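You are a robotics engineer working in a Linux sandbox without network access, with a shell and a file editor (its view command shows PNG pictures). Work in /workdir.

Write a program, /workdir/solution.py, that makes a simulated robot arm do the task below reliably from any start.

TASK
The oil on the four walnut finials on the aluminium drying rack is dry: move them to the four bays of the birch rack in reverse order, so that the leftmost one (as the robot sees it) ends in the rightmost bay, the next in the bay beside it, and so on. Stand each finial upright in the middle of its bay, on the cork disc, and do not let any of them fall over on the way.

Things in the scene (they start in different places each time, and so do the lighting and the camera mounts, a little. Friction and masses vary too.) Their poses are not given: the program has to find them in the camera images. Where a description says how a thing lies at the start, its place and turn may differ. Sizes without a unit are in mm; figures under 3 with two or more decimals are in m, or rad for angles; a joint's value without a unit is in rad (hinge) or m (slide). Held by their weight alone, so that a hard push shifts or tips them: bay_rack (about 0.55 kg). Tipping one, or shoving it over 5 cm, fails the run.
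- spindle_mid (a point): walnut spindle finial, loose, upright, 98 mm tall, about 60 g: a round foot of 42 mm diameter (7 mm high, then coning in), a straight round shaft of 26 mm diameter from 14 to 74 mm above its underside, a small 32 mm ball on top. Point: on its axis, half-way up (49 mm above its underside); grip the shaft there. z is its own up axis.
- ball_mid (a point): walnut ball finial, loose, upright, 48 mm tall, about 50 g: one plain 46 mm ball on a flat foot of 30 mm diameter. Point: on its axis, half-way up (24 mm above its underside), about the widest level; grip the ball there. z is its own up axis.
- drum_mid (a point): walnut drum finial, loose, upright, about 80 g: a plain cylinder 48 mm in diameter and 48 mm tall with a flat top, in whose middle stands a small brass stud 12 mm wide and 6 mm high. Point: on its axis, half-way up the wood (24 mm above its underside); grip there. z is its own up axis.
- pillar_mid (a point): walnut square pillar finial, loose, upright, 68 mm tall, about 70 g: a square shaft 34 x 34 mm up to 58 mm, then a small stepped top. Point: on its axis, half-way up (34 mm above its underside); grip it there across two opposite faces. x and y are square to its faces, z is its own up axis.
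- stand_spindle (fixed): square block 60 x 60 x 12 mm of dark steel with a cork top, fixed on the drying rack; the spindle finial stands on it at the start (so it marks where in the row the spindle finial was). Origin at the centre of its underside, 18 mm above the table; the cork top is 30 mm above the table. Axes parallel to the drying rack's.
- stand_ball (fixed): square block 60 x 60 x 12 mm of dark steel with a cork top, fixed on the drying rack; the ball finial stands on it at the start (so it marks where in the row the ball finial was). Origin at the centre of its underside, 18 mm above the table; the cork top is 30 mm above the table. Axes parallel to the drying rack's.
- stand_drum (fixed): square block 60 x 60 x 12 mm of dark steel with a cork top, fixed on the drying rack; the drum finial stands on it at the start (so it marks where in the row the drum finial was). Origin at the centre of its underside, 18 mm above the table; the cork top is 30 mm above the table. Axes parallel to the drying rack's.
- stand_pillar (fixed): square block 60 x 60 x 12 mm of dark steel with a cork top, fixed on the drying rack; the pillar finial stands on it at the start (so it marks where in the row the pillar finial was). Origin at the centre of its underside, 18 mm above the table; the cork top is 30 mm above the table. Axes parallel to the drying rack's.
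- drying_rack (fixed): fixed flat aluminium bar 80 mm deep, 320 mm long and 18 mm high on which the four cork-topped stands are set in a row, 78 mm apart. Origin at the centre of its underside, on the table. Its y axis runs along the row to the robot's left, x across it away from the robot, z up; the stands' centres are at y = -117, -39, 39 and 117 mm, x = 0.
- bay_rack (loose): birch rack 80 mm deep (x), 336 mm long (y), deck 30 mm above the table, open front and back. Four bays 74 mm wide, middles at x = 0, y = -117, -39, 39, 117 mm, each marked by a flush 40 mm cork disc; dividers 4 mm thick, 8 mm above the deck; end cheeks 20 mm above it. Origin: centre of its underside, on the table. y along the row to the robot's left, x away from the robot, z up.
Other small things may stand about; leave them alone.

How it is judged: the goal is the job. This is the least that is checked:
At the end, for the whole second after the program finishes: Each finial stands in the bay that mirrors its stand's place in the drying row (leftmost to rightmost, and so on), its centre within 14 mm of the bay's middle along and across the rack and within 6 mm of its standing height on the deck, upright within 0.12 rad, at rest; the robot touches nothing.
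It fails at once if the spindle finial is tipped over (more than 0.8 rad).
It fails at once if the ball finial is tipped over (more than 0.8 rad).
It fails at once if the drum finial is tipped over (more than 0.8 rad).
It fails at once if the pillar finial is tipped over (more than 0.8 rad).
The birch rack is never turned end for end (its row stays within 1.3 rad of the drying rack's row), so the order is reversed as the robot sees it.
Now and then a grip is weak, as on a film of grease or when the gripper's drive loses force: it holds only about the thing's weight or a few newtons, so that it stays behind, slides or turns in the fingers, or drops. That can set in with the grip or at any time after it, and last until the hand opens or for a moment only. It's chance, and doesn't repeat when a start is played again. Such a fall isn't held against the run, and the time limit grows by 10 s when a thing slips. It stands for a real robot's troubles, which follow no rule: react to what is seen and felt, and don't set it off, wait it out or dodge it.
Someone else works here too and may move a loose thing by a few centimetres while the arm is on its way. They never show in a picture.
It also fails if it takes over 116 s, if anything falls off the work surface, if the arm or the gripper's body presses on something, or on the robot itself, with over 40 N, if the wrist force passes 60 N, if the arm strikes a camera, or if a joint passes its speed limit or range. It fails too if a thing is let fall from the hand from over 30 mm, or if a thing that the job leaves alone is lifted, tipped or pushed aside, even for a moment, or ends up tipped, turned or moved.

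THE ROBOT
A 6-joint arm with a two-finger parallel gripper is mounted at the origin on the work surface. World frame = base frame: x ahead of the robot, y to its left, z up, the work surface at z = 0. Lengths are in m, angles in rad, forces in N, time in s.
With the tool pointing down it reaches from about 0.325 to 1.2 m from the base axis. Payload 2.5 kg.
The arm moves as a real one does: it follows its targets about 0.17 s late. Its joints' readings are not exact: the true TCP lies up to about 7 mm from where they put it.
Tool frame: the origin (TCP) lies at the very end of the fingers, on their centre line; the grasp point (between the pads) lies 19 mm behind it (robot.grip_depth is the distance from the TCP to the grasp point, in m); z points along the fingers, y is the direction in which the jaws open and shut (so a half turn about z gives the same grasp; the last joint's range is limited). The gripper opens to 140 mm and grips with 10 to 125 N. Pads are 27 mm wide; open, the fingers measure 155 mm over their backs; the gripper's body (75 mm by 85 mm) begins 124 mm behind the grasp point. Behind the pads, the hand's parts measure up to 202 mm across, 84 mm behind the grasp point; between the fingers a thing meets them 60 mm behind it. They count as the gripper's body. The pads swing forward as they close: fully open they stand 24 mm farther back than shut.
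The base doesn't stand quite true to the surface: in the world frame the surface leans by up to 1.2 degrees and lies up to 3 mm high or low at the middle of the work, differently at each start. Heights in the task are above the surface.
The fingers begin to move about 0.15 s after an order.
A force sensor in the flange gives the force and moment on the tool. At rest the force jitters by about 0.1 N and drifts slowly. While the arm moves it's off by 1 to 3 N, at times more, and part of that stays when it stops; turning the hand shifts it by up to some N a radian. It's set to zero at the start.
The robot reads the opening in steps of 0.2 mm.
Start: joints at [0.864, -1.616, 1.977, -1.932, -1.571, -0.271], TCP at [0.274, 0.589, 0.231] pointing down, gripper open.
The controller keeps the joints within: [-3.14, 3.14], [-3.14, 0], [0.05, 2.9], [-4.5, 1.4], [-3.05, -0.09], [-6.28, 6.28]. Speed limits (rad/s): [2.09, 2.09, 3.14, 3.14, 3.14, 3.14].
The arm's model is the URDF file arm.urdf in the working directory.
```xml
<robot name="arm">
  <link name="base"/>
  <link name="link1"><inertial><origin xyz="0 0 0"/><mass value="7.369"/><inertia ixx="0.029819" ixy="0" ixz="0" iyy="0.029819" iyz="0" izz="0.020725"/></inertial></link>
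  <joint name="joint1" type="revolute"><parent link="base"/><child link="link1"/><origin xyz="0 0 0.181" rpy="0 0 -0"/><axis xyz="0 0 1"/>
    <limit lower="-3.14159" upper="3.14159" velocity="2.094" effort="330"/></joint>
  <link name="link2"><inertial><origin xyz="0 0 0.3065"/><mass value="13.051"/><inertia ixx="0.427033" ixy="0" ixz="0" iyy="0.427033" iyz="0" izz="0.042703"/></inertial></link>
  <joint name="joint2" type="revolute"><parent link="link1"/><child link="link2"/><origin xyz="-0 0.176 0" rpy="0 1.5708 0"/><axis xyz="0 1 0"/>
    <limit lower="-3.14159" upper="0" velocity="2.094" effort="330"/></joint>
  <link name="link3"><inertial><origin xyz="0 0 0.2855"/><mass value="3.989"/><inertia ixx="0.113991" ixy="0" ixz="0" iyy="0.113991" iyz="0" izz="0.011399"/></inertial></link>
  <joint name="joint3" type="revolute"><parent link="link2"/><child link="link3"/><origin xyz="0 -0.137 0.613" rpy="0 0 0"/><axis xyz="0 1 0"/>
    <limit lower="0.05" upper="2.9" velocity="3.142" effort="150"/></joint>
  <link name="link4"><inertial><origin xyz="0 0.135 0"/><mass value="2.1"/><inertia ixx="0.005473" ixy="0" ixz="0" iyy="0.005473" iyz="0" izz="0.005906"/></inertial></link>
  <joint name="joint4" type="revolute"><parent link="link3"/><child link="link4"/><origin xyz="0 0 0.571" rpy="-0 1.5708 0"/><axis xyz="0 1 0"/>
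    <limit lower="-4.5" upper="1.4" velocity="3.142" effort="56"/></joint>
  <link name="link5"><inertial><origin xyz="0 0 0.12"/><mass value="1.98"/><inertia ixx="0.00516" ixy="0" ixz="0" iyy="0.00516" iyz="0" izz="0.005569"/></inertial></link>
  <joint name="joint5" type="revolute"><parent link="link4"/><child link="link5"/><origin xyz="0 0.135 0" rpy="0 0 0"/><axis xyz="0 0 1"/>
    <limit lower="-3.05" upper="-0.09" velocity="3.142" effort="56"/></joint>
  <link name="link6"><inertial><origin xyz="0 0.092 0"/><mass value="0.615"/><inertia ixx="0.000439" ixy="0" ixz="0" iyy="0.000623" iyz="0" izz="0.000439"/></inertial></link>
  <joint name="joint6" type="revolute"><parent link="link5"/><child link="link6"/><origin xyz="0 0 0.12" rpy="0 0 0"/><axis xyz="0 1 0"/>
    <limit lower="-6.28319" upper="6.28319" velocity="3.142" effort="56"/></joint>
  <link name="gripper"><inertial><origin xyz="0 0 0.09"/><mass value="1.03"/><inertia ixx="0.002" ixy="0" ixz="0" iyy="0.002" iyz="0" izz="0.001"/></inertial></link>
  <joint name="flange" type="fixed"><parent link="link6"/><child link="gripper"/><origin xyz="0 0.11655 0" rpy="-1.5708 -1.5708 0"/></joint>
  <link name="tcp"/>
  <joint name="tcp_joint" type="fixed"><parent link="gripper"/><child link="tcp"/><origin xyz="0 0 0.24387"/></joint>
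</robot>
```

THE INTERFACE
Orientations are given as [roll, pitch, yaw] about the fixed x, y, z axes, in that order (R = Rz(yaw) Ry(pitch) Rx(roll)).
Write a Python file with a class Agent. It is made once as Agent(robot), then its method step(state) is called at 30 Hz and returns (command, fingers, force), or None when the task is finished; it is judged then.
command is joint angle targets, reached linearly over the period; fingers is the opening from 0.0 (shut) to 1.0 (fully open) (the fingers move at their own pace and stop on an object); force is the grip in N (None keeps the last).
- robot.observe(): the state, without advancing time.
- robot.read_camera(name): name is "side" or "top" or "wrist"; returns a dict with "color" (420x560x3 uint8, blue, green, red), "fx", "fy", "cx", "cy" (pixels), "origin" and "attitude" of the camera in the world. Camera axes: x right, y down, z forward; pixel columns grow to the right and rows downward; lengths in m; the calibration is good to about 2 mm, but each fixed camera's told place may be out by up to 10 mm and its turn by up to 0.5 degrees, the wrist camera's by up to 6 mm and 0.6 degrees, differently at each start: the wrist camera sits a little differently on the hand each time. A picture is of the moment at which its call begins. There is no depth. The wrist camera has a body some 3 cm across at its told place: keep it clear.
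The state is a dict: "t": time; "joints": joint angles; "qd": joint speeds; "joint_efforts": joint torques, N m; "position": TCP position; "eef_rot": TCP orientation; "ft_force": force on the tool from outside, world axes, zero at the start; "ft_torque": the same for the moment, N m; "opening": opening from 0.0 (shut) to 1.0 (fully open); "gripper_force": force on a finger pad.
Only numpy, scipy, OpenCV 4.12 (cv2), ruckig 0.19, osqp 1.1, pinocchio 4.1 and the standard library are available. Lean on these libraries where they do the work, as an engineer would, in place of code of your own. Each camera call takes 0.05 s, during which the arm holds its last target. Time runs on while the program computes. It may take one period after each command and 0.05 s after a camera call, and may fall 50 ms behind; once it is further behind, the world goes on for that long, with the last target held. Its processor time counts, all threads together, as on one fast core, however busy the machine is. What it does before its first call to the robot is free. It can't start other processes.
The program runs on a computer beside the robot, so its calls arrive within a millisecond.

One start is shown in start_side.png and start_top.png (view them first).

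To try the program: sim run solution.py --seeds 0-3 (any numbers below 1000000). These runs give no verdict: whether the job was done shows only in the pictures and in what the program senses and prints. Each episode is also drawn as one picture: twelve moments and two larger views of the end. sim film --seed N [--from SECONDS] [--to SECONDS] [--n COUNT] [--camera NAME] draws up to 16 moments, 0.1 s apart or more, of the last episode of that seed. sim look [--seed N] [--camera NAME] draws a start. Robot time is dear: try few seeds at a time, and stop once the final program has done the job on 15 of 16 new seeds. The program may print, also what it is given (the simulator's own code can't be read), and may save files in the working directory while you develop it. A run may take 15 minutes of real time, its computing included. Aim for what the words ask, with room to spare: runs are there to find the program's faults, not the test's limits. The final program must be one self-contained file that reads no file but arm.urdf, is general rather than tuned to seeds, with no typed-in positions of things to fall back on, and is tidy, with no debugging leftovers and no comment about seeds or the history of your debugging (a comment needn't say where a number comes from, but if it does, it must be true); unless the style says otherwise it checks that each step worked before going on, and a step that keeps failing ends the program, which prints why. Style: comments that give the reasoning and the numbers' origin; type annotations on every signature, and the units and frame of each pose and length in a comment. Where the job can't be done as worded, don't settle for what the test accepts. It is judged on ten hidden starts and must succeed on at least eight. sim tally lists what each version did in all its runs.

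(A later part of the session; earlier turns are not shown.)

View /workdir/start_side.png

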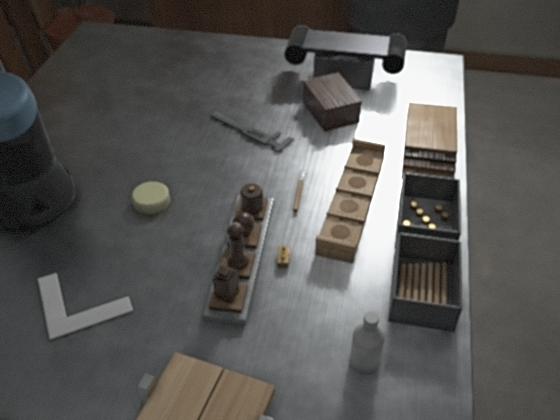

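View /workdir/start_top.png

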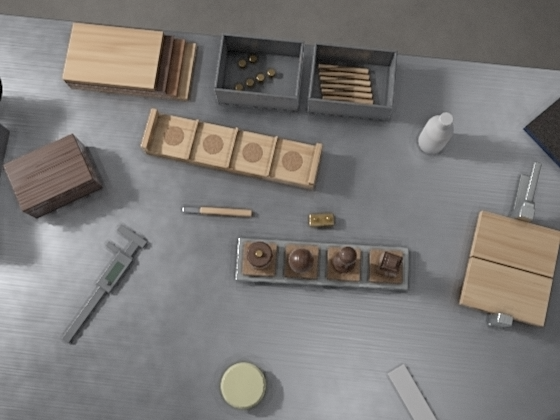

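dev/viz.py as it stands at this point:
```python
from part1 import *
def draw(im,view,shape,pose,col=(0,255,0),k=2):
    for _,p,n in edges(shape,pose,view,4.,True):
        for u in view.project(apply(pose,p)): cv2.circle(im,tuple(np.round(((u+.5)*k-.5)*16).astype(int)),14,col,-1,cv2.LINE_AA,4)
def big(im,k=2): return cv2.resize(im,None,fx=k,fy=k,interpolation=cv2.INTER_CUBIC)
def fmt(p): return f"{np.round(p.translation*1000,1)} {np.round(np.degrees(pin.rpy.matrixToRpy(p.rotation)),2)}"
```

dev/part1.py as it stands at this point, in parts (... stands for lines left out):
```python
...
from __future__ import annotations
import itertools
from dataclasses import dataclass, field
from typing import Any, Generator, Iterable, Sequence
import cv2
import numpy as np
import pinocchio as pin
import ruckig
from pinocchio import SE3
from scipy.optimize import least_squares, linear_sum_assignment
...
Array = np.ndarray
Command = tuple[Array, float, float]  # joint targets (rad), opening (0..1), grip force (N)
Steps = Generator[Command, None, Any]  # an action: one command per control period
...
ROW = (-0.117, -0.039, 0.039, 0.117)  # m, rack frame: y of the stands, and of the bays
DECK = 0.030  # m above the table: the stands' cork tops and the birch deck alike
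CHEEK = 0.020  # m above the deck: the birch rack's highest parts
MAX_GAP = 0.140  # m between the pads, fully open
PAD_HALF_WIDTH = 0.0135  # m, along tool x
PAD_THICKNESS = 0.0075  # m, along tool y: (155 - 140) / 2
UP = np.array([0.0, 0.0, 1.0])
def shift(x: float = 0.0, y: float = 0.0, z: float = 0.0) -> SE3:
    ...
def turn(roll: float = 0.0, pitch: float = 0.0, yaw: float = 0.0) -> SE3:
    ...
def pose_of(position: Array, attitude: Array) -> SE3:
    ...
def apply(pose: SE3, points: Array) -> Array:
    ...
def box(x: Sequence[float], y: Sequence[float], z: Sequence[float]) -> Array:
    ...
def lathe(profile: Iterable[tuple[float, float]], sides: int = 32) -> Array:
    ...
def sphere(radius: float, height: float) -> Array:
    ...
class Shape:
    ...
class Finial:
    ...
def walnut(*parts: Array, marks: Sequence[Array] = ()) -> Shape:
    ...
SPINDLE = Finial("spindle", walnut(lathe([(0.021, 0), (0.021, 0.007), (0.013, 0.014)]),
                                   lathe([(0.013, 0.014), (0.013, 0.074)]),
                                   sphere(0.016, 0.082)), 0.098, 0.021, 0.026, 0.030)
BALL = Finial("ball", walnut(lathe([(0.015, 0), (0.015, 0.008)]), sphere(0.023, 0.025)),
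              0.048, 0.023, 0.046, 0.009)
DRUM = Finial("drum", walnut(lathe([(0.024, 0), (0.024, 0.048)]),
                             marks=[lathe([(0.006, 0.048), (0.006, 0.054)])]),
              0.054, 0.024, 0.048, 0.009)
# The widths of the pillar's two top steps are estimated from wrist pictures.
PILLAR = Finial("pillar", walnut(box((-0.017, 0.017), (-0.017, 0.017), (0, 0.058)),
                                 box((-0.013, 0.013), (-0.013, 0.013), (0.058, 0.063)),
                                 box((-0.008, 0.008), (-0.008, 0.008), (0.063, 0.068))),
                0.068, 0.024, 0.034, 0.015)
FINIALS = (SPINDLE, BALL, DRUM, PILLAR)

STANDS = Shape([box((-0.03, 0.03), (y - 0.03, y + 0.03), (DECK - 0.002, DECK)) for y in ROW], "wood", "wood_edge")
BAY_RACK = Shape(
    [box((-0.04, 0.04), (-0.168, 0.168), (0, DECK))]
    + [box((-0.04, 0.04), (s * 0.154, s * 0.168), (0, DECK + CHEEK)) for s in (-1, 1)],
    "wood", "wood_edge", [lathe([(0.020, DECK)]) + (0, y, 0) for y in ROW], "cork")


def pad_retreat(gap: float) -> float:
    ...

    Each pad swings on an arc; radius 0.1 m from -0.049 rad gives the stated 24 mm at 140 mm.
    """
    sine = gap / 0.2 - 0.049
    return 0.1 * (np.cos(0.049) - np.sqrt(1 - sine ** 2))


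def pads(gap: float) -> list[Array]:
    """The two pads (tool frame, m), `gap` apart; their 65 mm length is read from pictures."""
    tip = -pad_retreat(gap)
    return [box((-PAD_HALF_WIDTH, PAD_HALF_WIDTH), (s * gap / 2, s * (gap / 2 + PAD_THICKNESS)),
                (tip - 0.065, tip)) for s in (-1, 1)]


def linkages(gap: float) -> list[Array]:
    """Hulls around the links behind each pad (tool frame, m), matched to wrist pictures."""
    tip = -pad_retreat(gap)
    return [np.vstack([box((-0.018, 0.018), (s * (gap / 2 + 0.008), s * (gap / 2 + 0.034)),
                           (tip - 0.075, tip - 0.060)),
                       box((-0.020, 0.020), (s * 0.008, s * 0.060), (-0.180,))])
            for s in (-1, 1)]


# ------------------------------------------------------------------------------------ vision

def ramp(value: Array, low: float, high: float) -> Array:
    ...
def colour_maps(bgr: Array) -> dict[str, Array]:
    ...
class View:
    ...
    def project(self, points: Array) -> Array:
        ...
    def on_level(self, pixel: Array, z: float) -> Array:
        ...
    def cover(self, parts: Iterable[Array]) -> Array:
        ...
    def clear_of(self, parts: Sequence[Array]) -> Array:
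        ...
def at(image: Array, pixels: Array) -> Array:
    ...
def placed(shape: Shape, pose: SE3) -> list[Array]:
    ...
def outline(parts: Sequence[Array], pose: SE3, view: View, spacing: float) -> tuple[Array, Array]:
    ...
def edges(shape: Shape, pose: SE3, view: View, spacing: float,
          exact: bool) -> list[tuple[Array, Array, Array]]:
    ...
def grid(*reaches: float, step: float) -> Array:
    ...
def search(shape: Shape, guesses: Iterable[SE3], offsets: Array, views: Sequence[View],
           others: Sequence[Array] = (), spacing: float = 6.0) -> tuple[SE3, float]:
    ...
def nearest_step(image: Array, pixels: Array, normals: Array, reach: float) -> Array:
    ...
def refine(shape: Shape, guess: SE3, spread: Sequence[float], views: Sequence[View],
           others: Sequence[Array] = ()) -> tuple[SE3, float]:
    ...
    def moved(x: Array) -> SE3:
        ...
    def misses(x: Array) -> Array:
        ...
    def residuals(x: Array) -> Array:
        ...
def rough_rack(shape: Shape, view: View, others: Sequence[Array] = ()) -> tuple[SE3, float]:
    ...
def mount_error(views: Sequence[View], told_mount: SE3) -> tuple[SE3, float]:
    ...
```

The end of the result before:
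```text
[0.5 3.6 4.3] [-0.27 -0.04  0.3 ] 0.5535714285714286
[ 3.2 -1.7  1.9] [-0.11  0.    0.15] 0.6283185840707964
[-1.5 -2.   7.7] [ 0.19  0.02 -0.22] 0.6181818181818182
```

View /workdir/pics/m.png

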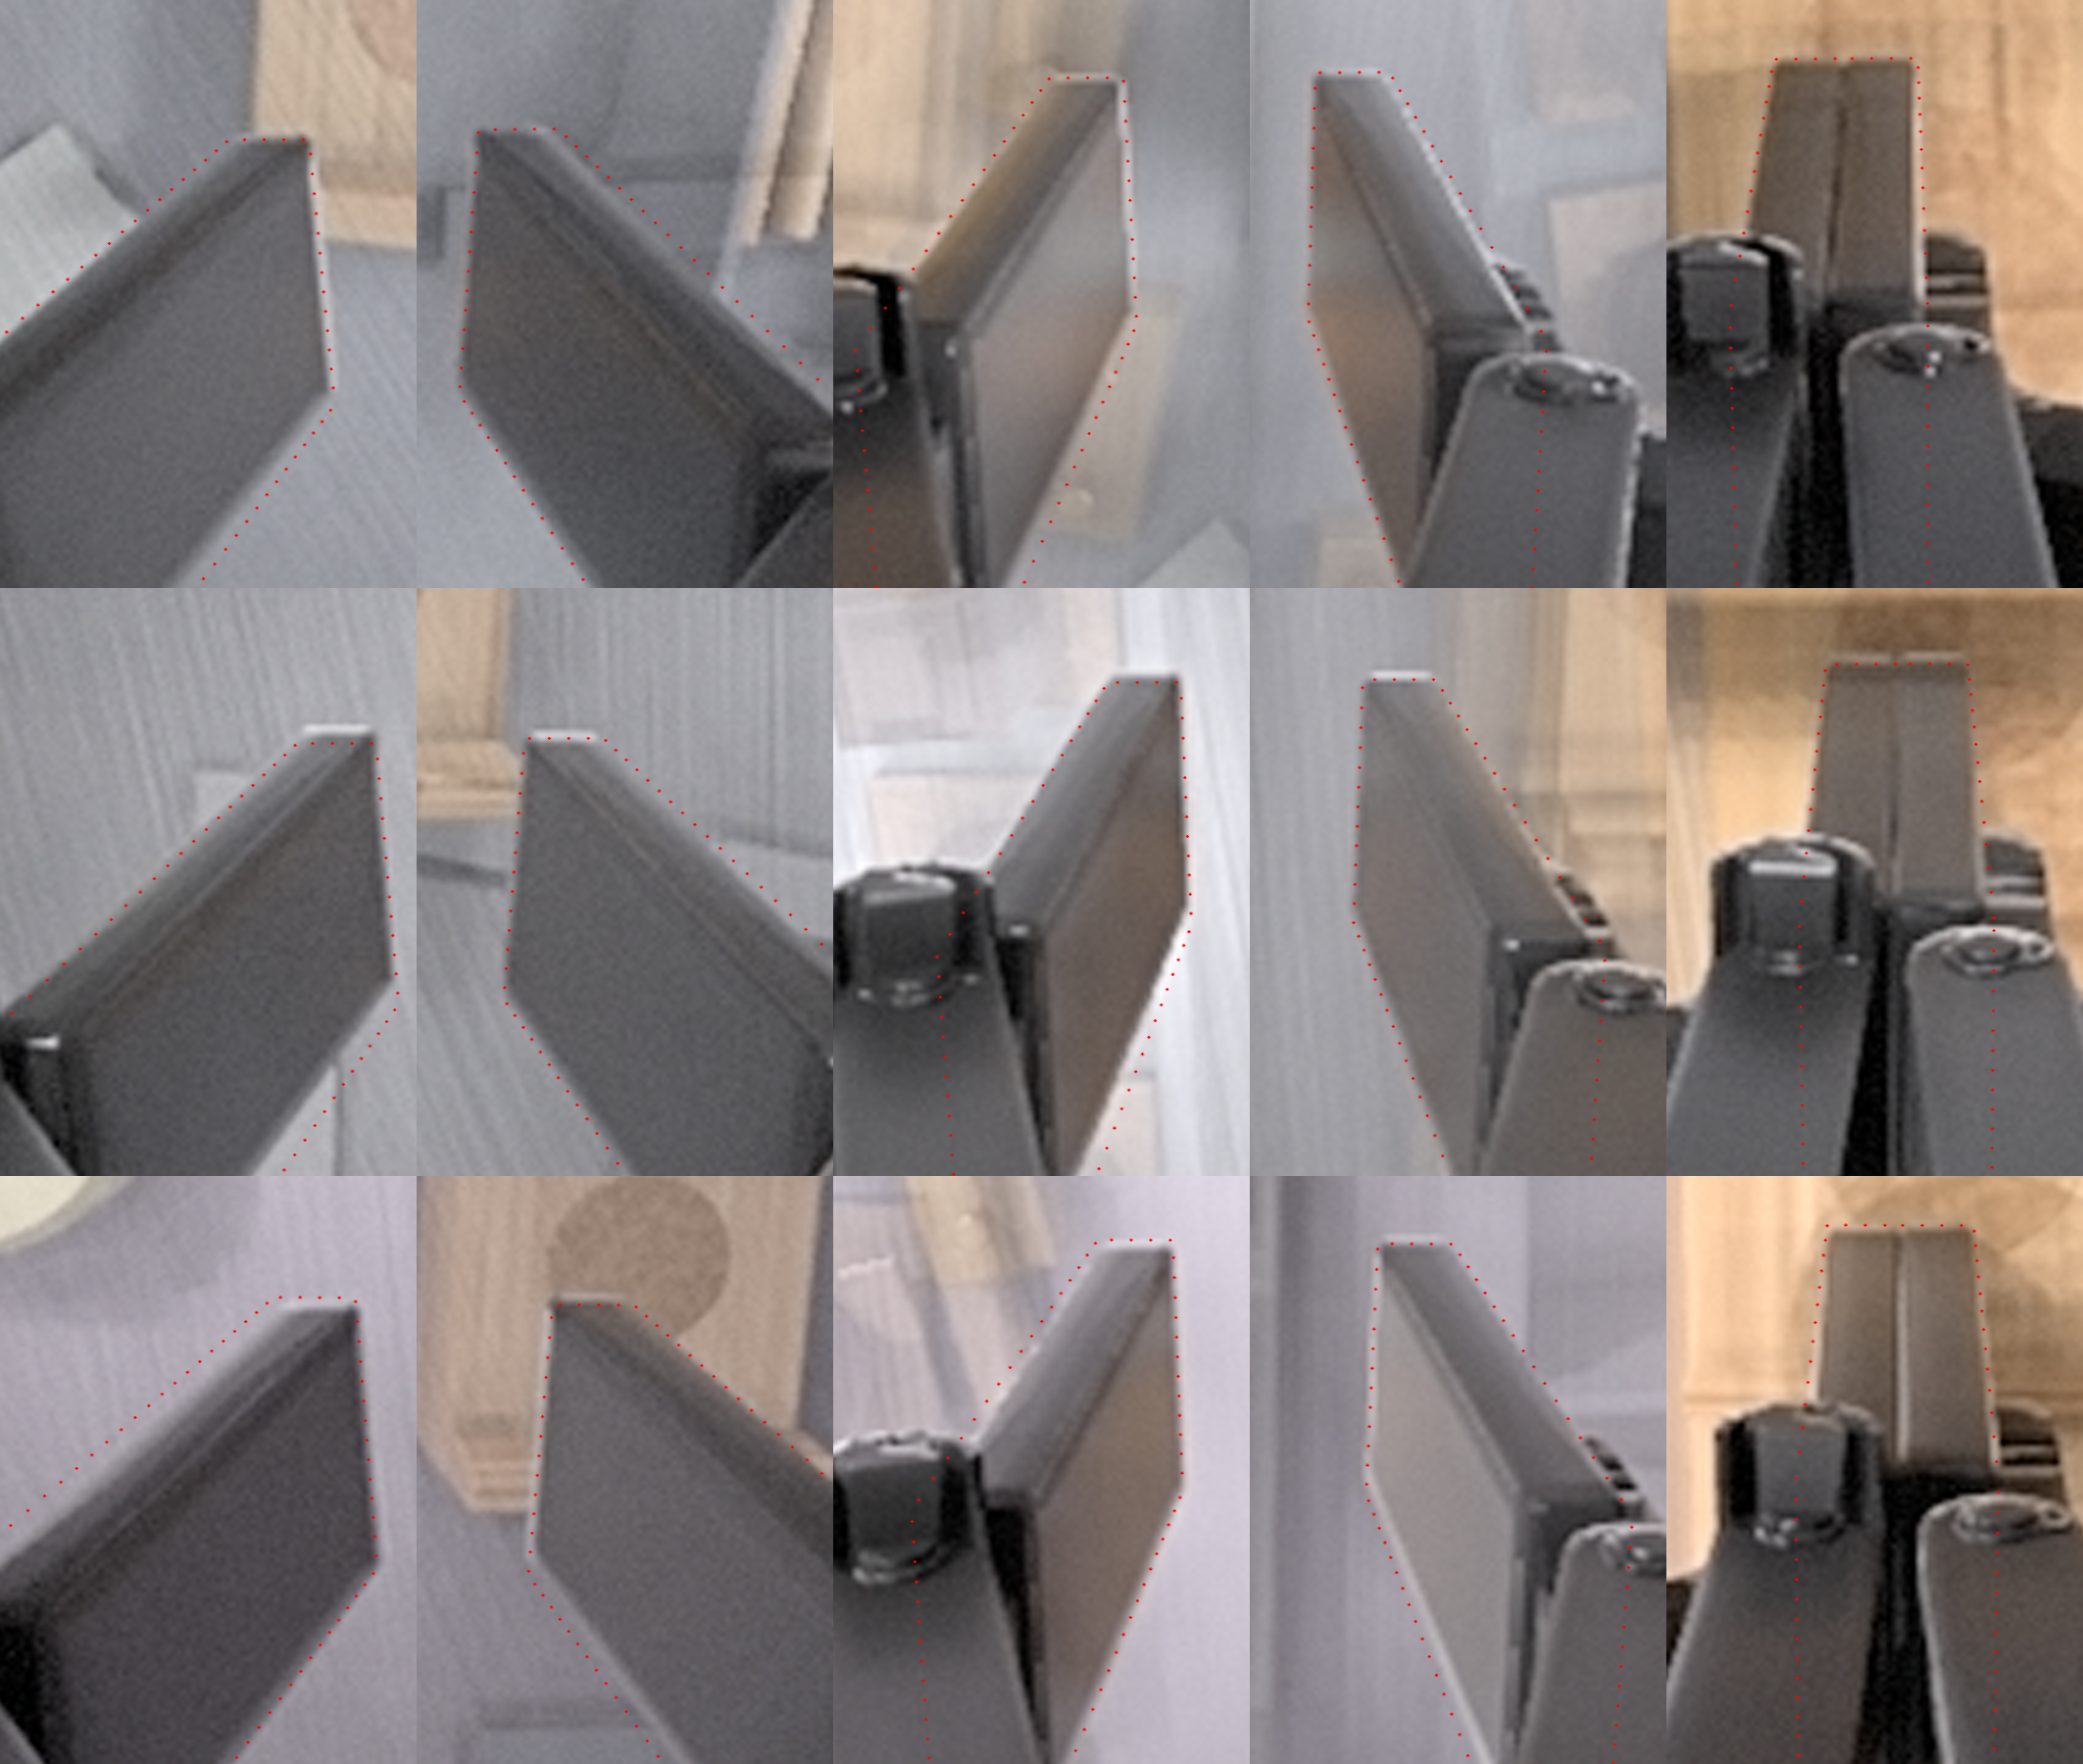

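```bash
cd /workdir; cat > dev/t8.py <<'E'
import sys,glob,pickle,time;sys.path.insert(0,'dev')
from viz import *
np.set_printoptions(suppress=True)
Ls=[pickle.load(open(f,'rb')) for f in sorted(glob.glob('data/c_*'))]
def mk(c): return View(colour_maps(c['color']),np.array([c['fx'],c['fy']]),np.array([c['cx'],c['cy']]),pose_of(c['origin'],c['attitude']))
D=[];X=[]
for n,L in enumerate(Ls):
  V=[mk(d['wrist']) for d in L];T=[pose_of(d['st']['position'],d['st']['eef_rot']) for d in L]
  told=T[0].inverse()*V[0].pose
  E,s=mount_error(V[:2],told);E=E.inverse();X+=list(E.translation*1000)+[0,0,0]
  for idx in ((0,1),(2,3,4,5,6),(7,)):
    g=L[idx[0]]['st']['opening']*.14
    D.append((n,g,View({'dark':np.mean([V[i].maps['dark'] for i in idx],0)},V[0].focal,V[0].centre,told,linkages(g))))
def segs(p,g):
    a,b,t,c,d,t2,g1,g2=p/1000;z=-pad_retreat(g);out=[]
    for s in(-1,1):
        A=[a,s*(g/2+g1),z];A2=[-a,s*(g/2+g1),z];B=[b,s*(g/2+t),z];C=[-c,s*(g/2+g2),z-.065];Dd=[d,s*(g/2+t2),z-.065]
        for P,Q,m,hi in((A2,A,12,.9),(A,B,5,.75),(B,Dd,20,.7),(C,A2,20,1)):
            u=np.linspace(.35 if P is C else .15,hi*.95,m)[:,None];out.append((np.array(P)*(1-u)+np.array(Q)*u,np.array(P),np.array(Q),s))
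    return out
x=np.r_[13.5,12.5,7.5,11,12.5,7.5,0,0,X]
def pose(x,n): y=x[8+6*n:14+6*n]/1000;return SE3(pin.exp3(y[3:]),y[:3])
for reach in (5,3,2,2):
    M=[]
    for n,g,v in D:
        for k,(pts,P,Q,s) in enumerate(segs(x[:8],g)):
            px=v.project(apply(pose(x,n),pts));t=px[-1]-px[0];t/=np.linalg.norm(t);nr=np.tile(np.array([t[1],-t[0]])*s,(len(px),1))
            d=nearest_step(v.maps['dark'],px,nr,reach);M.append((nr,(px*nr).sum(1)+d))
    def res(x):
        o=[];i=0
        for n,g,v in D:
            for pts,*_ in segs(x[:8],g):
                nr,tg=M[i];i+=1;o.append(np.nan_to_num((v.project(apply(pose(x,n),pts))*nr).sum(1)-tg))
        return np.r_[np.concatenate(o),(x[:8]-[13.5,12.5,7.5,11,12.5,7.5,0,0])/[2,2,2,3,3,.3,1,1],(x[8:].reshape(3,6)/[6,6,6,5,5,5]).ravel()]
    r=least_squares(res,x,loss='soft_l1',f_scale=.5);x=r.x
    print(x[:8].round(2),np.median(abs(r.fun[r.fun!=0])),(r.fun!=0).mean())
print(x[8:].reshape(3,6).round(1))
E
python3 dev/t8.py
```

```text
[12.68 12.03  7.05 12.46 11.47  7.62  0.36  0.44] 0.273398432549925 0.9828897338403042
[12.66 11.99  7.08 12.34 11.55  7.58  0.4   0.37] 0.28719445162606405 0.9828897338403042
[12.66 11.98  7.08 12.37 11.48  7.62  0.39  0.38] 0.28775169210284446 0.9809885931558935
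[12.67 11.96  7.1  12.35 11.51  7.61  0.39  0.39] 0.2813331237764487 0.9800380228136882
[[-0.1 -3.9 -3.9  0.1  2.9 -1.4]
 [-2.   1.5 -1.4 -4.8  7.   2.8]
 [ 1.9  2.1 -7.4  0.4  1.3 -9.2]]
```

```bash
cd /workdir; python3 - <<'E'
s=open('dev/part1.py').read()
a=s.index('def pads(');b=s.index('def linkages')
s=s[:a]+'''def pads(gap: float) -> list[Array]:
    """The two pads as they look (tool frame, m), `gap` apart.

    Their chamfered section is fitted to wrist pictures. Touching the deck showed that they
    look 4 mm shorter than they reach.
    """
    tip = -pad_retreat(gap) - 0.004
    return [np.vstack([box((-0.0125, 0.0125), (s * (gap / 2 + 0.0004),), (tip - 0.065, tip)),
                       box((-0.0118, 0.0118), (s * (gap / 2 + 0.0073),), (tip - 0.065, tip))])
            for s in (-1, 1)]


'''+s[b:]
s=s.replace("(tip - 0.075, tip - 0.060)","(tip - 0.079, tip - 0.064)")
s=s.replace("(s * (gap / 2 + 0.008), s * (gap / 2 + 0.034))","(s * (gap / 2 + 0.005), s * (gap / 2 + 0.034))")
s=s.replace("(s * 0.008, s * 0.060), (-0.180,)","(s * 0.006, s * 0.060), (-0.180,)")
s=s.replace("STANDS = Shape(","# Only the stands' cork shows as wood; it is taken to be 2 mm thick.\nSTANDS = Shape(")
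open('dev/part1.py','w').write(s)
E
cat > dev/part2.py <<'E'


# ------------------------------------------------------------------------------------ motion

PERIOD = 1 / 30  # s
GRIP_FORCE = 30.0  # N: some 40 times a finial's weight, yet it slides before the wrist's 60 N
TRAVEL_SPEED = 0.45  # m/s, empty and above everything
NEAR_SPEED = 0.12  # m/s, beside things
CARRY_SPEED = 0.20  # m/s: a finial that lands at about 0.35 m/s has the energy to topple
TOUCH_SPEED = 0.008  # m/s: the arm's lag then lets a stiff contact peak at about 20 N
TOUCH_FORCE = 3.0  # N: at that speed the sensor wanders by about 1 N
BUMP_FORCE = 15.0  # N: well above the sensor's error in motion, well below the 40 N limit


class Setback(Exception):
    """A step did not work; it is worth looking again and retrying."""


class GiveUp(Exception):
    """The job cannot go on."""


class Arm:
    """Straight-line moves of the TCP, and the fingers."""

    def __init__(self) -> None:
        self.model = pin.buildModelFromUrdf("arm.urdf")
        self.data = self.model.createData()
        self.frame = self.model.getFrameId("tcp")
        self.state: dict[str, Any] = {}  # the latest from the robot
        self.joints = np.zeros(6)  # rad, commanded
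        self.goal = SE3.Identity()  # of the TCP, commanded
        self.gap_goal = MAX_GAP  # m, commanded
        self.least_gap = -1.0  # m: fingers closer than this have lost what they held

    @property
    def tcp(self) -> SE3:
        """The TCP's pose by the joint readings."""
        return pose_of(self.state["position"], self.state["eef_rot"])

    @property
    def gap(self) -> float:
        """The measured distance between the pads (m)."""
        return self.state["opening"] * MAX_GAP

    def solve(self, target: SE3, joints: Array) -> Array | None:
        """The joint angles near `joints` that put the TCP at `target`; None if out of range."""
        for _ in range(20):
            jacobian = pin.computeFrameJacobian(self.model, self.data, joints, self.frame, pin.LOCAL)
            error = pin.log6(pin.updateFramePlacement(self.model, self.data, self.frame)
                             .actInv(target)).vector
            if np.linalg.norm(error) < 1e-6:
                margin = np.minimum(joints - self.model.lowerPositionLimit,
                                    self.model.upperPositionLimit - joints)
                return joints if margin.min() > 0.05 else None
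            joints = joints + np.clip(np.linalg.lstsq(jacobian, error)[0], -0.4, 0.4)
        return None

    def hold(self, seconds: float = PERIOD) -> Steps:
        """Keep the present targets, watching that a held finial stays held."""
        for _ in range(round(seconds / PERIOD)):
            yield self.joints, self.gap_goal / MAX_GAP, GRIP_FORCE
            if self.gap < self.least_gap:
                self.least_gap = -1.0
                raise Setback("it slipped out of the fingers")

    def aim(self, target: SE3) -> Steps:
        """Command the TCP to `target` for one period."""
        joints = self.solve(target, self.joints)
        if joints is None or np.any(np.abs(joints - self.joints) > 0.8 * PERIOD
                                    * self.model.velocityLimit):
            raise GiveUp("the arm cannot follow the path within its joint limits")
        self.joints, self.goal = joints, target
        yield from self.hold()

    def move(self, target: SE3, speed: float, settle: bool = True) -> Steps:
        """Take the TCP straight to `target` at up to `speed` (m/s); back off from a bump."""
        start, rest_force = self.goal, self.state["ft_force"]
        travel = target.translation - start.translation
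        swing = pin.log3(start.rotation.T @ target.rotation)
        # Two synchronised axes, distance (m) and angle (rad), share one jerk-limited profile.
        wish, profile = ruckig.InputParameter(2), ruckig.Trajectory(2)
        wish.target_position = [np.linalg.norm(travel) + 1e-6, np.linalg.norm(swing)]
        wish.max_velocity = [speed, 1.2]
        wish.max_acceleration = [max(3 * speed, 0.6), 3.5]
        wish.max_jerk = [8.0, 25.0]
        wish.synchronization = ruckig.Synchronization.Phase
        ruckig.Ruckig(2).calculate(wish, profile)
        for time in np.arange(PERIOD, profile.duration + PERIOD, PERIOD):
            share = profile.at_time(min(time, profile.duration))[0][0] / wish.target_position[0]
            yield from self.aim(SE3(start.rotation @ pin.exp3(share * swing),
                                    start.translation + share * travel))
            if np.linalg.norm(self.state["ft_force"] - rest_force) > BUMP_FORCE:
                yield from self.recoil(travel)
                raise Setback("the hand bumped into something")
        if settle:
            yield from self.settle()

    def recoil(self, travel: Array) -> Steps:
        """Pull the target back to 3 mm short of where the lagging arm is, along `travel`."""
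        back = shift(*(-0.003 * travel / (np.linalg.norm(travel) + 1e-9))) * self.tcp
        start = self.goal
        for share in (0.5, 1.0):
            yield from self.aim(SE3.Interpolate(start, back, share))
        yield from self.settle()

    def settle(self) -> Steps:
        """Wait, for 1 s at most, until the arm is within 0.4 mm and 0.002 rad of its target."""
        for _ in range(30):
            error = self.goal.actInv(self.tcp)
            if (np.linalg.norm(error.translation) < 0.0004
                    and np.linalg.norm(pin.log3(error.rotation)) < 0.002):
                return
            yield from self.hold()

    def rise_to(self, z: float, speed: float, settle: bool = False) -> Steps:
        """Go straight up until the TCP is at least at height `z` (m)."""
        if z > self.goal.translation[2] + 0.001:
            yield from self.move(shift(z=z - self.goal.translation[2]) * self.goal, speed, settle)

    def touch_down(self, lowest: float) -> Steps:
        """Creep down until contact, or until the TCP is at height `lowest` (m).

        Returns whether contact was felt.
        """
        forces = [self.state["ft_force"][2]]
        while self.goal.translation[2] > lowest:
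            yield from self.aim(shift(z=-TOUCH_SPEED * PERIOD) * self.goal)
            forces.append(self.state["ft_force"][2])
            # Compared with the last half second, so that drift is not taken for contact.
            if forces[-1] - np.median(forces[-15:]) > TOUCH_FORCE:
                yield from self.aim(shift(z=self.tcp.translation[2] - self.goal.translation[2])
                                    * self.goal)
                return True
        yield from self.settle()
        return False

    def fingers(self, gap: float) -> Steps:
        """Move the pads to `gap` (m) and wait until they are there or stopped by something."""
        self.gap_goal, self.least_gap = gap, -1.0
        gaps = []
        for _ in range(75):
            yield from self.hold()
            gaps.append(self.gap)
            # They start 0.15 s late, so standing still means nothing in the first 0.3 s.
            if abs(self.gap - gap) < 0.001 or (len(gaps) > 9 and np.ptp(gaps[-4:]) < 0.0003):
                return


# --------------------------------------------------------------------------------------- job

# The tool's frame in a finial's or rack's: pointing down, jaws along x (across the row, where
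# the racks are open), the wrist camera on the +y side.
TOOL_DOWN = turn(roll=np.pi, yaw=np.pi / 2)
SURVEY_HEIGHT = 0.28  # m, TCP: the wrist camera then sees a whole rack
TRAVEL_HEIGHT = DECK + SPINDLE.height + 0.025  # m, TCP: the tips clear the tallest finial
CARRY_LIFT = CHEEK + 0.010  # m from the deck to a carried foot: clears the whole birch rack
FINGER_ROOM = 0.018  # m between each open pad and the finial
PLACED_WITHIN = 0.007  # m from the bay's middle: half of what the task allows
MIN_SCORE = 0.40  # of `search`: just above the 0.3 of a thing that is wholly hidden
MIN_SUPPORT = 0.55  # of `refine`
ATTEMPTS = 5  # per finial
FIXED = 1e-4  # the spread of a coordinate that a fit must leave alone


def upright_at(position: Array, rack: SE3, yaw: float = 0.0) -> SE3:
    """A pose at `position` (m), level with `rack` and turned by `yaw` (rad) against it."""
    return SE3(rack.rotation, position) * turn(yaw=yaw)


def grasp(finial: Finial) -> SE3:
    """The TCP's pose for gripping `finial`, in the finial's frame."""
    return shift(z=finial.tip_height - pad_retreat(finial.width)) * TOOL_DOWN


def at_height(pose: SE3, z: float) -> SE3:
    """`pose` moved straight up or down to height `z` (m)."""
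    return shift(z=z - pose.translation[2]) * pose


class Agent:
    """The job, written as one generator that yields a command each control period."""

    def __init__(self, robot: Any) -> None:
        self.robot = robot
        self.arm = Arm()
        self.mount_fix = SE3.Identity()  # tool frame: told to true wrist camera
        self.stands = SE3.Identity()  # the drying rack
        self.rack = SE3.Identity()  # the birch rack
        self.where: dict[Finial, SE3] = {}  # each finial, as last seen
        self.bay: dict[Finial, int] = {}  # the index in ROW of the bay it belongs in
        self.job = self.run()

    def step(self, state: dict[str, Any]) -> Command | None:
        """One control period."""
        self.arm.state = state
        return next(self.job, None)

    def run(self) -> Steps:
        """Survey, move every finial that is not in its bay, and inspect, until all are."""
        self.arm.joints, self.arm.goal = np.array(self.arm.state["joints"]), self.arm.tcp
        try:
            yield from self.survey()
            for _ in range(3):
                while misplaced := [f for f in FINIALS if not self.in_bay(f)]:
                    here = self.arm.goal.translation
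                    yield from self.transfer(min(misplaced, key=lambda f: np.linalg.norm(
                        self.where[f].translation - here)))
                yield from self.inspect()
                if all(self.in_bay(f) for f in FINIALS):
                    print("Done: all four finials stand in their bays.")
                    return
            raise GiveUp("the inspection keeps finding finials out of place")
        except (GiveUp, Setback) as reason:
            print(f"Stopped: {reason}.")

    # Seeing

    def picture(self, name: str = "wrist") -> View:
        """Take a picture. The arm must be at rest for the wrist camera."""
        tcp, gap = self.arm.tcp, self.arm.gap
        shot = self.robot.read_camera(name)
        view = View(colour_maps(shot["color"]), np.array([shot["fx"], shot["fy"]]),
                    np.array([shot["cx"], shot["cy"]]), pose_of(shot["origin"], shot["attitude"]),
                    [apply(tcp, part) for part in pads(gap) + linkages(gap)])
        if name == "wrist":
            view.pose = tcp * self.mount_fix * tcp.inverse() * view.pose
        return view

    def finial_parts(self, without: Finial | None = None) -> list[Array]:
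        """The convex parts (m) of the finials where they were last seen."""
        return [part for finial, pose in self.where.items() if finial is not without
                for part in placed(finial.shape, pose)]

    def view_of_rack(self, rack: SE3, aside: float = 0.0) -> Steps:
        """Fetch a picture of a whole rack, from `aside` (m) along its x axis."""
        # 30 mm along the row centres the rack in the picture of the offset, tilted camera.
        yield from self.arm.move(rack * shift(aside, 0.03, SURVEY_HEIGHT) * TOOL_DOWN, TRAVEL_SPEED)
        return self.picture()

    def survey(self) -> Steps:
        """Find both racks, calibrate the wrist camera and tell which finial stands where."""
        views, tcps = [self.picture()], [self.arm.tcp]
        top = self.picture("top")
        self.stands, stands_score = rough_rack(STANDS, top)
        self.rack, rack_score = rough_rack(BAY_RACK, top, placed(STANDS, self.stands))
        if min(stands_score, rack_score) < MIN_SCORE:
            raise GiveUp("the top camera does not show both racks")
        yield from self.arm.rise_to(SURVEY_HEIGHT, TRAVEL_SPEED)
        for rack, aside in ((self.rack, 0.0), (self.stands, -0.06), (self.stands, 0.06)):
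            views.append((yield from self.view_of_rack(rack, aside)))
            tcps.append(self.arm.tcp)

        self.mount_fix, support = mount_error(views, tcps[0].actInv(views[0].pose))
        if support < MIN_SUPPORT:
            raise GiveUp("the finger pads cannot be made out in the wrist pictures")
        for view, tcp in zip(views, tcps):
            view.pose = tcp * self.mount_fix * tcp.inverse() * view.pose
        self.stands = self.fit_rack(STANDS, self.stands, views[2:], level_known=False)
        self.rack = self.fit_rack(BAY_RACK, self.rack, views[1:2], level_known=False)

        found = [[search(f.shape, self.upright_guesses(f, self.stands * shift(0, y, DECK)),
                         grid(0.012, 0.012, 0, step=0.002), views[2:]) for f in FINIALS]
                 for y in ROW]
        scores = np.array([[score for _, score in row] for row in found])
        for stand, kind in zip(*linear_sum_assignment(scores, maximize=True)):
            self.where[FINIALS[kind]] = found[stand][kind][0]
            self.bay[FINIALS[kind]] = len(ROW) - 1 - stand

    def fit_rack(self, shape: Shape, guess: SE3, views: Sequence[View], level_known: bool) -> SE3:
        """The pose of a rack that is within 50 mm and 0.2 rad of `guess`."""
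        others = self.finial_parts()
        rough, _ = search(shape, [guess * turn(yaw=a) for a in np.linspace(-0.2, 0.2, 11)],
                          grid(0.05, 0.05, 0, step=0.004), views, others, spacing=16.0)
        # The table may be 3 mm off level and lean 0.02 rad, and the arm err by 7 mm.
        height, lean = (FIXED, FIXED) if level_known else (0.008, 0.01)
        pose, support = refine(shape, rough, (0.005, 0.005, height, lean, lean, 0.03), views, others)
        if support < MIN_SUPPORT:
            raise Setback("a rack is not where it was seen before")
        return pose

    def update_rack(self, view: View) -> None:
        """See where the birch rack is now: someone may have moved it, with what stands on it."""
        before = self.rack
        self.rack = self.fit_rack(BAY_RACK, before, [view], level_known=True)
        for finial, pose in self.where.items():
            x, y, z = before.actInv(pose).translation
            if abs(x) < 0.04 and abs(y) < 0.168 and abs(z - DECK) < 0.004:
                self.where[finial] = self.rack * before.actInv(pose)

    @staticmethod
    def upright_guesses(finial: Finial, pose: SE3) -> list[SE3]:
        """`pose`, turned every way that makes `finial` look different."""
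        yaws = np.linspace(-np.pi / 4, np.pi / 4, 8, endpoint=False) if finial is PILLAR else [0.0]
        return [pose * turn(yaw=yaw) for yaw in yaws]

    def locate(self, finial: Finial, views: Sequence[View]) -> None:
        """See where `finial` stands now, within 45 mm of where it stood."""
        others = self.finial_parts(without=finial)
        guess = upright_at(self.where[finial].translation, self.stands)
        rough, score = search(finial.shape, self.upright_guesses(finial, guess),
                              grid(0.045, 0.045, 0, step=0.0025), views, others)
        spread = (0.004, 0.004, FIXED, FIXED, FIXED, 0.2 if finial is PILLAR else FIXED)
        pose, support = refine(finial.shape, rough, spread, views, others)
        if score < MIN_SCORE or support < MIN_SUPPORT:
            raise Setback("it does not stand where it was seen before")
        self.where[finial] = pose

    def see_in_hand(self, finial: Finial, view: View) -> SE3:
        """The pose of the held `finial` in the tool frame.

        Between flat pads it can only slide along them and turn about the jaws' axis.
        """
        tcp = self.arm.tcp
        nominal = tcp * grasp(finial).inverse()
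        pivot = shift(z=finial.tip_height + self.robot.grip_depth)
        tilts = [0.0] if finial is BALL else np.linspace(-0.6, 0.6, 13)  # a ball's doesn't show
        offsets = (grid(0, 0.004, 0.022, step=0.002) - 0.018 * UP) @ nominal.rotation.T
        rough, score = search(finial.shape, [nominal * pivot * turn(roll=a) * pivot.inverse()
                                             for a in tilts], offsets, [view])
        spread = (0.001, 0.002, 0.004, FIXED if finial is BALL else 0.05, FIXED, FIXED)
        pose, support = refine(finial.shape, rough, spread, [view])
        if support < MIN_SUPPORT:
            raise Setback("it cannot be made out between the fingers")
        self.where[finial] = pose
        return tcp.actInv(pose)

    def bay_pose(self, finial: Finial) -> SE3:
        """The pose in which `finial` should end."""
        return self.rack * shift(0, ROW[self.bay[finial]], DECK)

    def in_bay(self, finial: Finial) -> bool:
        """Whether `finial` was last seen upright in the middle of its bay."""
        error = self.bay_pose(finial).actInv(self.where[finial])
        return np.linalg.norm(error.translation) < PLACED_WITHIN and error.rotation[2, 2] > 0.995

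    def inspect(self) -> Steps:
        """Look at the birch rack and every finial on it afresh."""
        view = yield from self.view_of_rack(self.rack)
        self.update_rack(view)
        for finial in FINIALS:
            self.locate(finial, [view])

    # Handling

    def transfer(self, finial: Finial) -> Steps:
        """Bring `finial` to its bay, starting over after each setback."""
        for _ in range(ATTEMPTS):
            try:
                yield from self.pick(finial)
                yield from self.carry(finial)
                yield from self.place(finial)
                return
            except Setback as reason:
                print(f"{self.arm.state['t']:.1f} s, {finial.name}: {reason}; trying again.")
                yield from self.arm.fingers(finial.width + 2 * FINGER_ROOM)
                yield from self.arm.rise_to(TRAVEL_HEIGHT, NEAR_SPEED)
                self.where[finial] = self.last_stood
        raise GiveUp(f"the {finial.name} finial is not in its bay after {ATTEMPTS} attempts")

    def pick(self, finial: Finial) -> Steps:
        """Grip the standing `finial` and lift it just clear."""
        arm = self.arm
        self.last_stood = self.where[finial]
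        yield from arm.rise_to(TRAVEL_HEIGHT, CARRY_SPEED)
        arm.gap_goal = finial.width + 2 * FINGER_ROOM
        yield from arm.move(at_height(self.where[finial] * grasp(finial), TRAVEL_HEIGHT),
                            TRAVEL_SPEED)
        # It may be moved while the hand is on its way, so look before each stretch: from above
        # all finials, with the tips just above this one, and with the pads beside it.
        self.locate(finial, [self.picture()])
        for rise in (finial.height + 0.010 - finial.tip_height, 0.0):
            for _ in range(3):
                yield from arm.move(self.where[finial] * shift(z=rise) * grasp(finial), NEAR_SPEED)
                self.locate(finial, [self.picture()])
                wanted = self.where[finial] * shift(z=rise) * grasp(finial)
                if np.linalg.norm(wanted.translation - arm.goal.translation) < 0.002:
                    break
        self.last_stood = self.where[finial]
        yield from arm.fingers(0.0)
        if abs(arm.gap - finial.width) > 0.008:
            raise Setback(f"the fingers closed to {1000 * arm.gap:.0f} mm")
        arm.least_gap = finial.width - 0.012
        yield from arm.move(shift(z=CARRY_LIFT) * arm.goal, NEAR_SPEED)
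        slip = grasp(finial) * self.see_in_hand(finial, self.picture())
        if slip.translation[2] < -0.006:
            yield from arm.move(shift(z=-CARRY_LIFT - slip.translation[2] + 0.004) * arm.goal, NEAR_SPEED)
            yield from arm.touch_down(arm.goal.translation[2] - 0.008)
            raise Setback("it slid in the fingers")

    def route(self, finial: Finial) -> tuple[list[Array], float]:
        """Corners (x, y; m) of the way to the bay, and the height (m) for the foot along it.

        A finial that drops should land low and on nothing but the table, so the way leads
        between the two rows where there is room, and over other finials only where there is not.
        """
        start, end = self.where[finial].translation[:2], self.bay_pose(finial).translation[:2]
        side = np.sign(self.stands.actInv(self.rack).translation[0])
        out, back = side * self.stands.rotation[:2, 0], -side * self.rack.rotation[:2, 0]
        jaw = (finial.width / 2 + PAD_THICKNESS / 2) * out
        floor = max(self.stands.translation[2], self.rack.translation[2]) + DECK + CARRY_LIFT
        options = []
        for leave, enter in itertools.product((0.0, 0.05, 0.065, 0.08), repeat=2):
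            corners = [start, start + leave * out, end + enter * back, end]
            path = np.vstack([np.linspace(a, b, 30) for a, b in itertools.pairwise(corners)])
            height = floor
            for other, pose in self.where.items():
                room = min(np.linalg.norm(path + offset - pose.translation[:2], axis=1).min() - radius
                           for offset, radius in ((0, finial.radius), (jaw, PAD_HALF_WIDTH),
                                                  (-jaw, PAD_HALF_WIDTH)))
                if other is not finial and room < other.radius + 0.010:
                    height = max(height, pose.translation[2] + other.height + 0.020)
            length = np.linalg.norm(np.diff(path, axis=0), axis=1).sum()
            options.append((5 * height + length, corners[1:], height))
        return min(options, key=lambda option: option[0])[1:]

    def carry(self, finial: Finial) -> Steps:
        """Take the held `finial` to above its bay."""
        corners, height = self.route(finial)
        held = self.arm.tcp.actInv(self.where[finial])
        yield from self.arm.rise_to(self.arm.goal.translation[2] + height
                                    - self.where[finial].translation[2], CARRY_SPEED, settle=True)
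        for corner in corners:
            target = upright_at(np.r_[corner, height], self.rack) * grasp(finial)
            if np.linalg.norm(target.translation[:2] - self.arm.goal.translation[:2]) > 0.01:
                yield from self.arm.move(target, CARRY_SPEED)

    def place(self, finial: Finial) -> Steps:
        """Stand the held `finial` in its bay, let go and check that it stands."""
        arm = self.arm
        rise = max(CARRY_LIFT, (arm.goal * grasp(finial).inverse()).translation[2]
                   - self.bay_pose(finial).translation[2])
        for clearance in (rise, 0.005):
            for _ in range(3):
                view = self.picture()
                held = self.see_in_hand(finial, view)
                self.update_rack(view)
                if clearance == rise and np.linalg.norm(
                        (self.bay_pose(finial).actInv(self.where[finial])).translation[:2]) < 0.006:
                    break
                target = self.bay_pose(finial) * shift(z=clearance) * held.inverse()
                if np.linalg.norm(target.translation - arm.goal.translation) < 0.0025:
                    break
                yield from arm.move(target, NEAR_SPEED)
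        felt = yield from arm.touch_down(arm.goal.translation[2] - 0.011)
        self.where[finial] = self.last_stood = self.bay_pose(finial)
        yield from arm.fingers(finial.width + 2 * FINGER_ROOM)
        yield from arm.rise_to(TRAVEL_HEIGHT, CARRY_SPEED, settle=True)
        view = self.picture()
        self.update_rack(view)
        self.locate(finial, [view])
E
cat > dev/hooks.py <<'E'


# ======== dev hooks
import pickle as _pk, time as _tm, os as _os
np.set_printoptions(suppress=True,precision=1)
_A=[None];_LOG=[];_TAG=str(_tm.time_ns());_LAST=[0]
def _f(p): return f"{np.round(p.translation*1000,1)}{np.round(np.degrees(pin.rpy.matrixToRpy(p.rotation)),1)}"
def _t(): return f"{_A[0].arm.state['t']:5.1f}"
_L=[]
def _p(*a): _L.append(' '.join(map(str,a)))
_print=print
def print(*a): _print(*a);_p('>>>',*a)
_search,_refine=search,refine
def search(*a,**k):
    r=_search(*a,**k);_LAST[0]=r[1];return r
def refine(shape,guess,spread,views,others=()):
    r=_refine(shape,guess,spread,views,others)
    n=next((f.name for f in FINIALS if f.shape is shape),'stands' if shape is STANDS else 'rack' if shape is BAY_RACK else 'pads')
    import sys;c=sys._getframe(1).f_code.co_name
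    ref=''
    if c=='see_in_hand':
        f=next(f for f in FINIALS if f.shape is shape);ref='slip'+_f(grasp(f)*_A[0].arm.tcp.actInv(r[0]))+f" gap {_A[0].arm.gap*1000:.1f} F {_A[0].arm.state['gripper_force']:.0f}"
    _p(_t(),f'#{len(_LOG)-1}',c,n,ref or _f(r[0]),f'sc {_LAST[0]:.2f} su {r[1]:.2f}')
    _LOG[-1]['fits'].append((n,r[0].homogeneous,views[-1].pose.homogeneous if n!='pads' else None))
    return r
class _R:
    def __init__(s,r): s.r=r;s.grip_depth=r.grip_depth
    def observe(s): return s.r.observe()
    def read_camera(s,n):
        c=s.r.read_camera(n);a=_A[0]
        _LOG.append(dict(name=n,shot=c,st=a.arm.state,fix=a.mount_fix.homogeneous,fits=[],where={f.name:p.homogeneous for f,p in a.where.items()},rack=a.rack.homogeneous,stands=a.stands.homogeneous));return c
_td=Arm.touch_down
def _td2(s,low):
    z=s.goal.translation[2];r=yield from _td(s,low);_p(_t(),'touch',r,f'after {1000*(z-s.tcp.translation[2]):.1f}');return r
Arm.touch_down=_td2
_Agent=Agent
class Agent(_Agent):
    def __init__(s,robot):
        _A[0]=s;s.tr=[];super().__init__(_R(robot))
    def route(s,*a):
        r=super().route(*a);_p(_t(),'route',np.round(np.array(r[0])*1000).tolist(),round(r[1]*1000));return r
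    def step(s,st):
        s.tr.append(np.r_[st['t'],st['position'],st['ft_force'],st['opening']*.14,st['gripper_force']])
        try: r=super().step(st)
        except Exception:
            import traceback;print(traceback.format_exc());r=None
        if r is None or (len(s.tr)%3==0):
            open(f'data/r_{_TAG}.txt','a').write(''.join(l+'\n' for l in _L));_L.clear()
            while len(_LOG)-(r is not None)>getattr(s,'n',0):
                s.n=getattr(s,'n',0)+1
                with open(f'data/r_{_TAG}.pkl','ab') as f:_pk.dump(_LOG[s.n-1],f)
        if r is None:
            np.save(f'data/r_{_TAG}.npy',np.array(s.tr))
            _print(_TAG,'mount',s.mount_fix.translation*1000,{f.name:(s.bay[f],np.round(s.bay_pose(f).actInv(p).translation*1000,1).tolist()) for f,p in s.where.items()})
        return r
E
cat > dev/go.sh <<'E'
cd /workdir; cat dev/part1.py dev/part2.py > solution.py; cat solution.py dev/hooks.py $2 > dev/run.py; sim run dev/run.py --seeds $1
E
bash dev/go.sh 1-1; cat $(ls data/r_*.txt|tail -1)
```

```text
seed 1: ran (1.89 s, 0.49 s of it while the program computed)
  peaks (forces smoothed over 0.04 s; joint_speed as a share of its limit): {'wrist_N': 0.03, 'joint_speed': 0.0}
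  printed:
    Stopped: the arm cannot follow the path within its joint limits.
    1799216335497284536 mount [0. 0. 0.] {}
1 run
>>> Stopped: the arm cannot follow the path within its joint limits.
```

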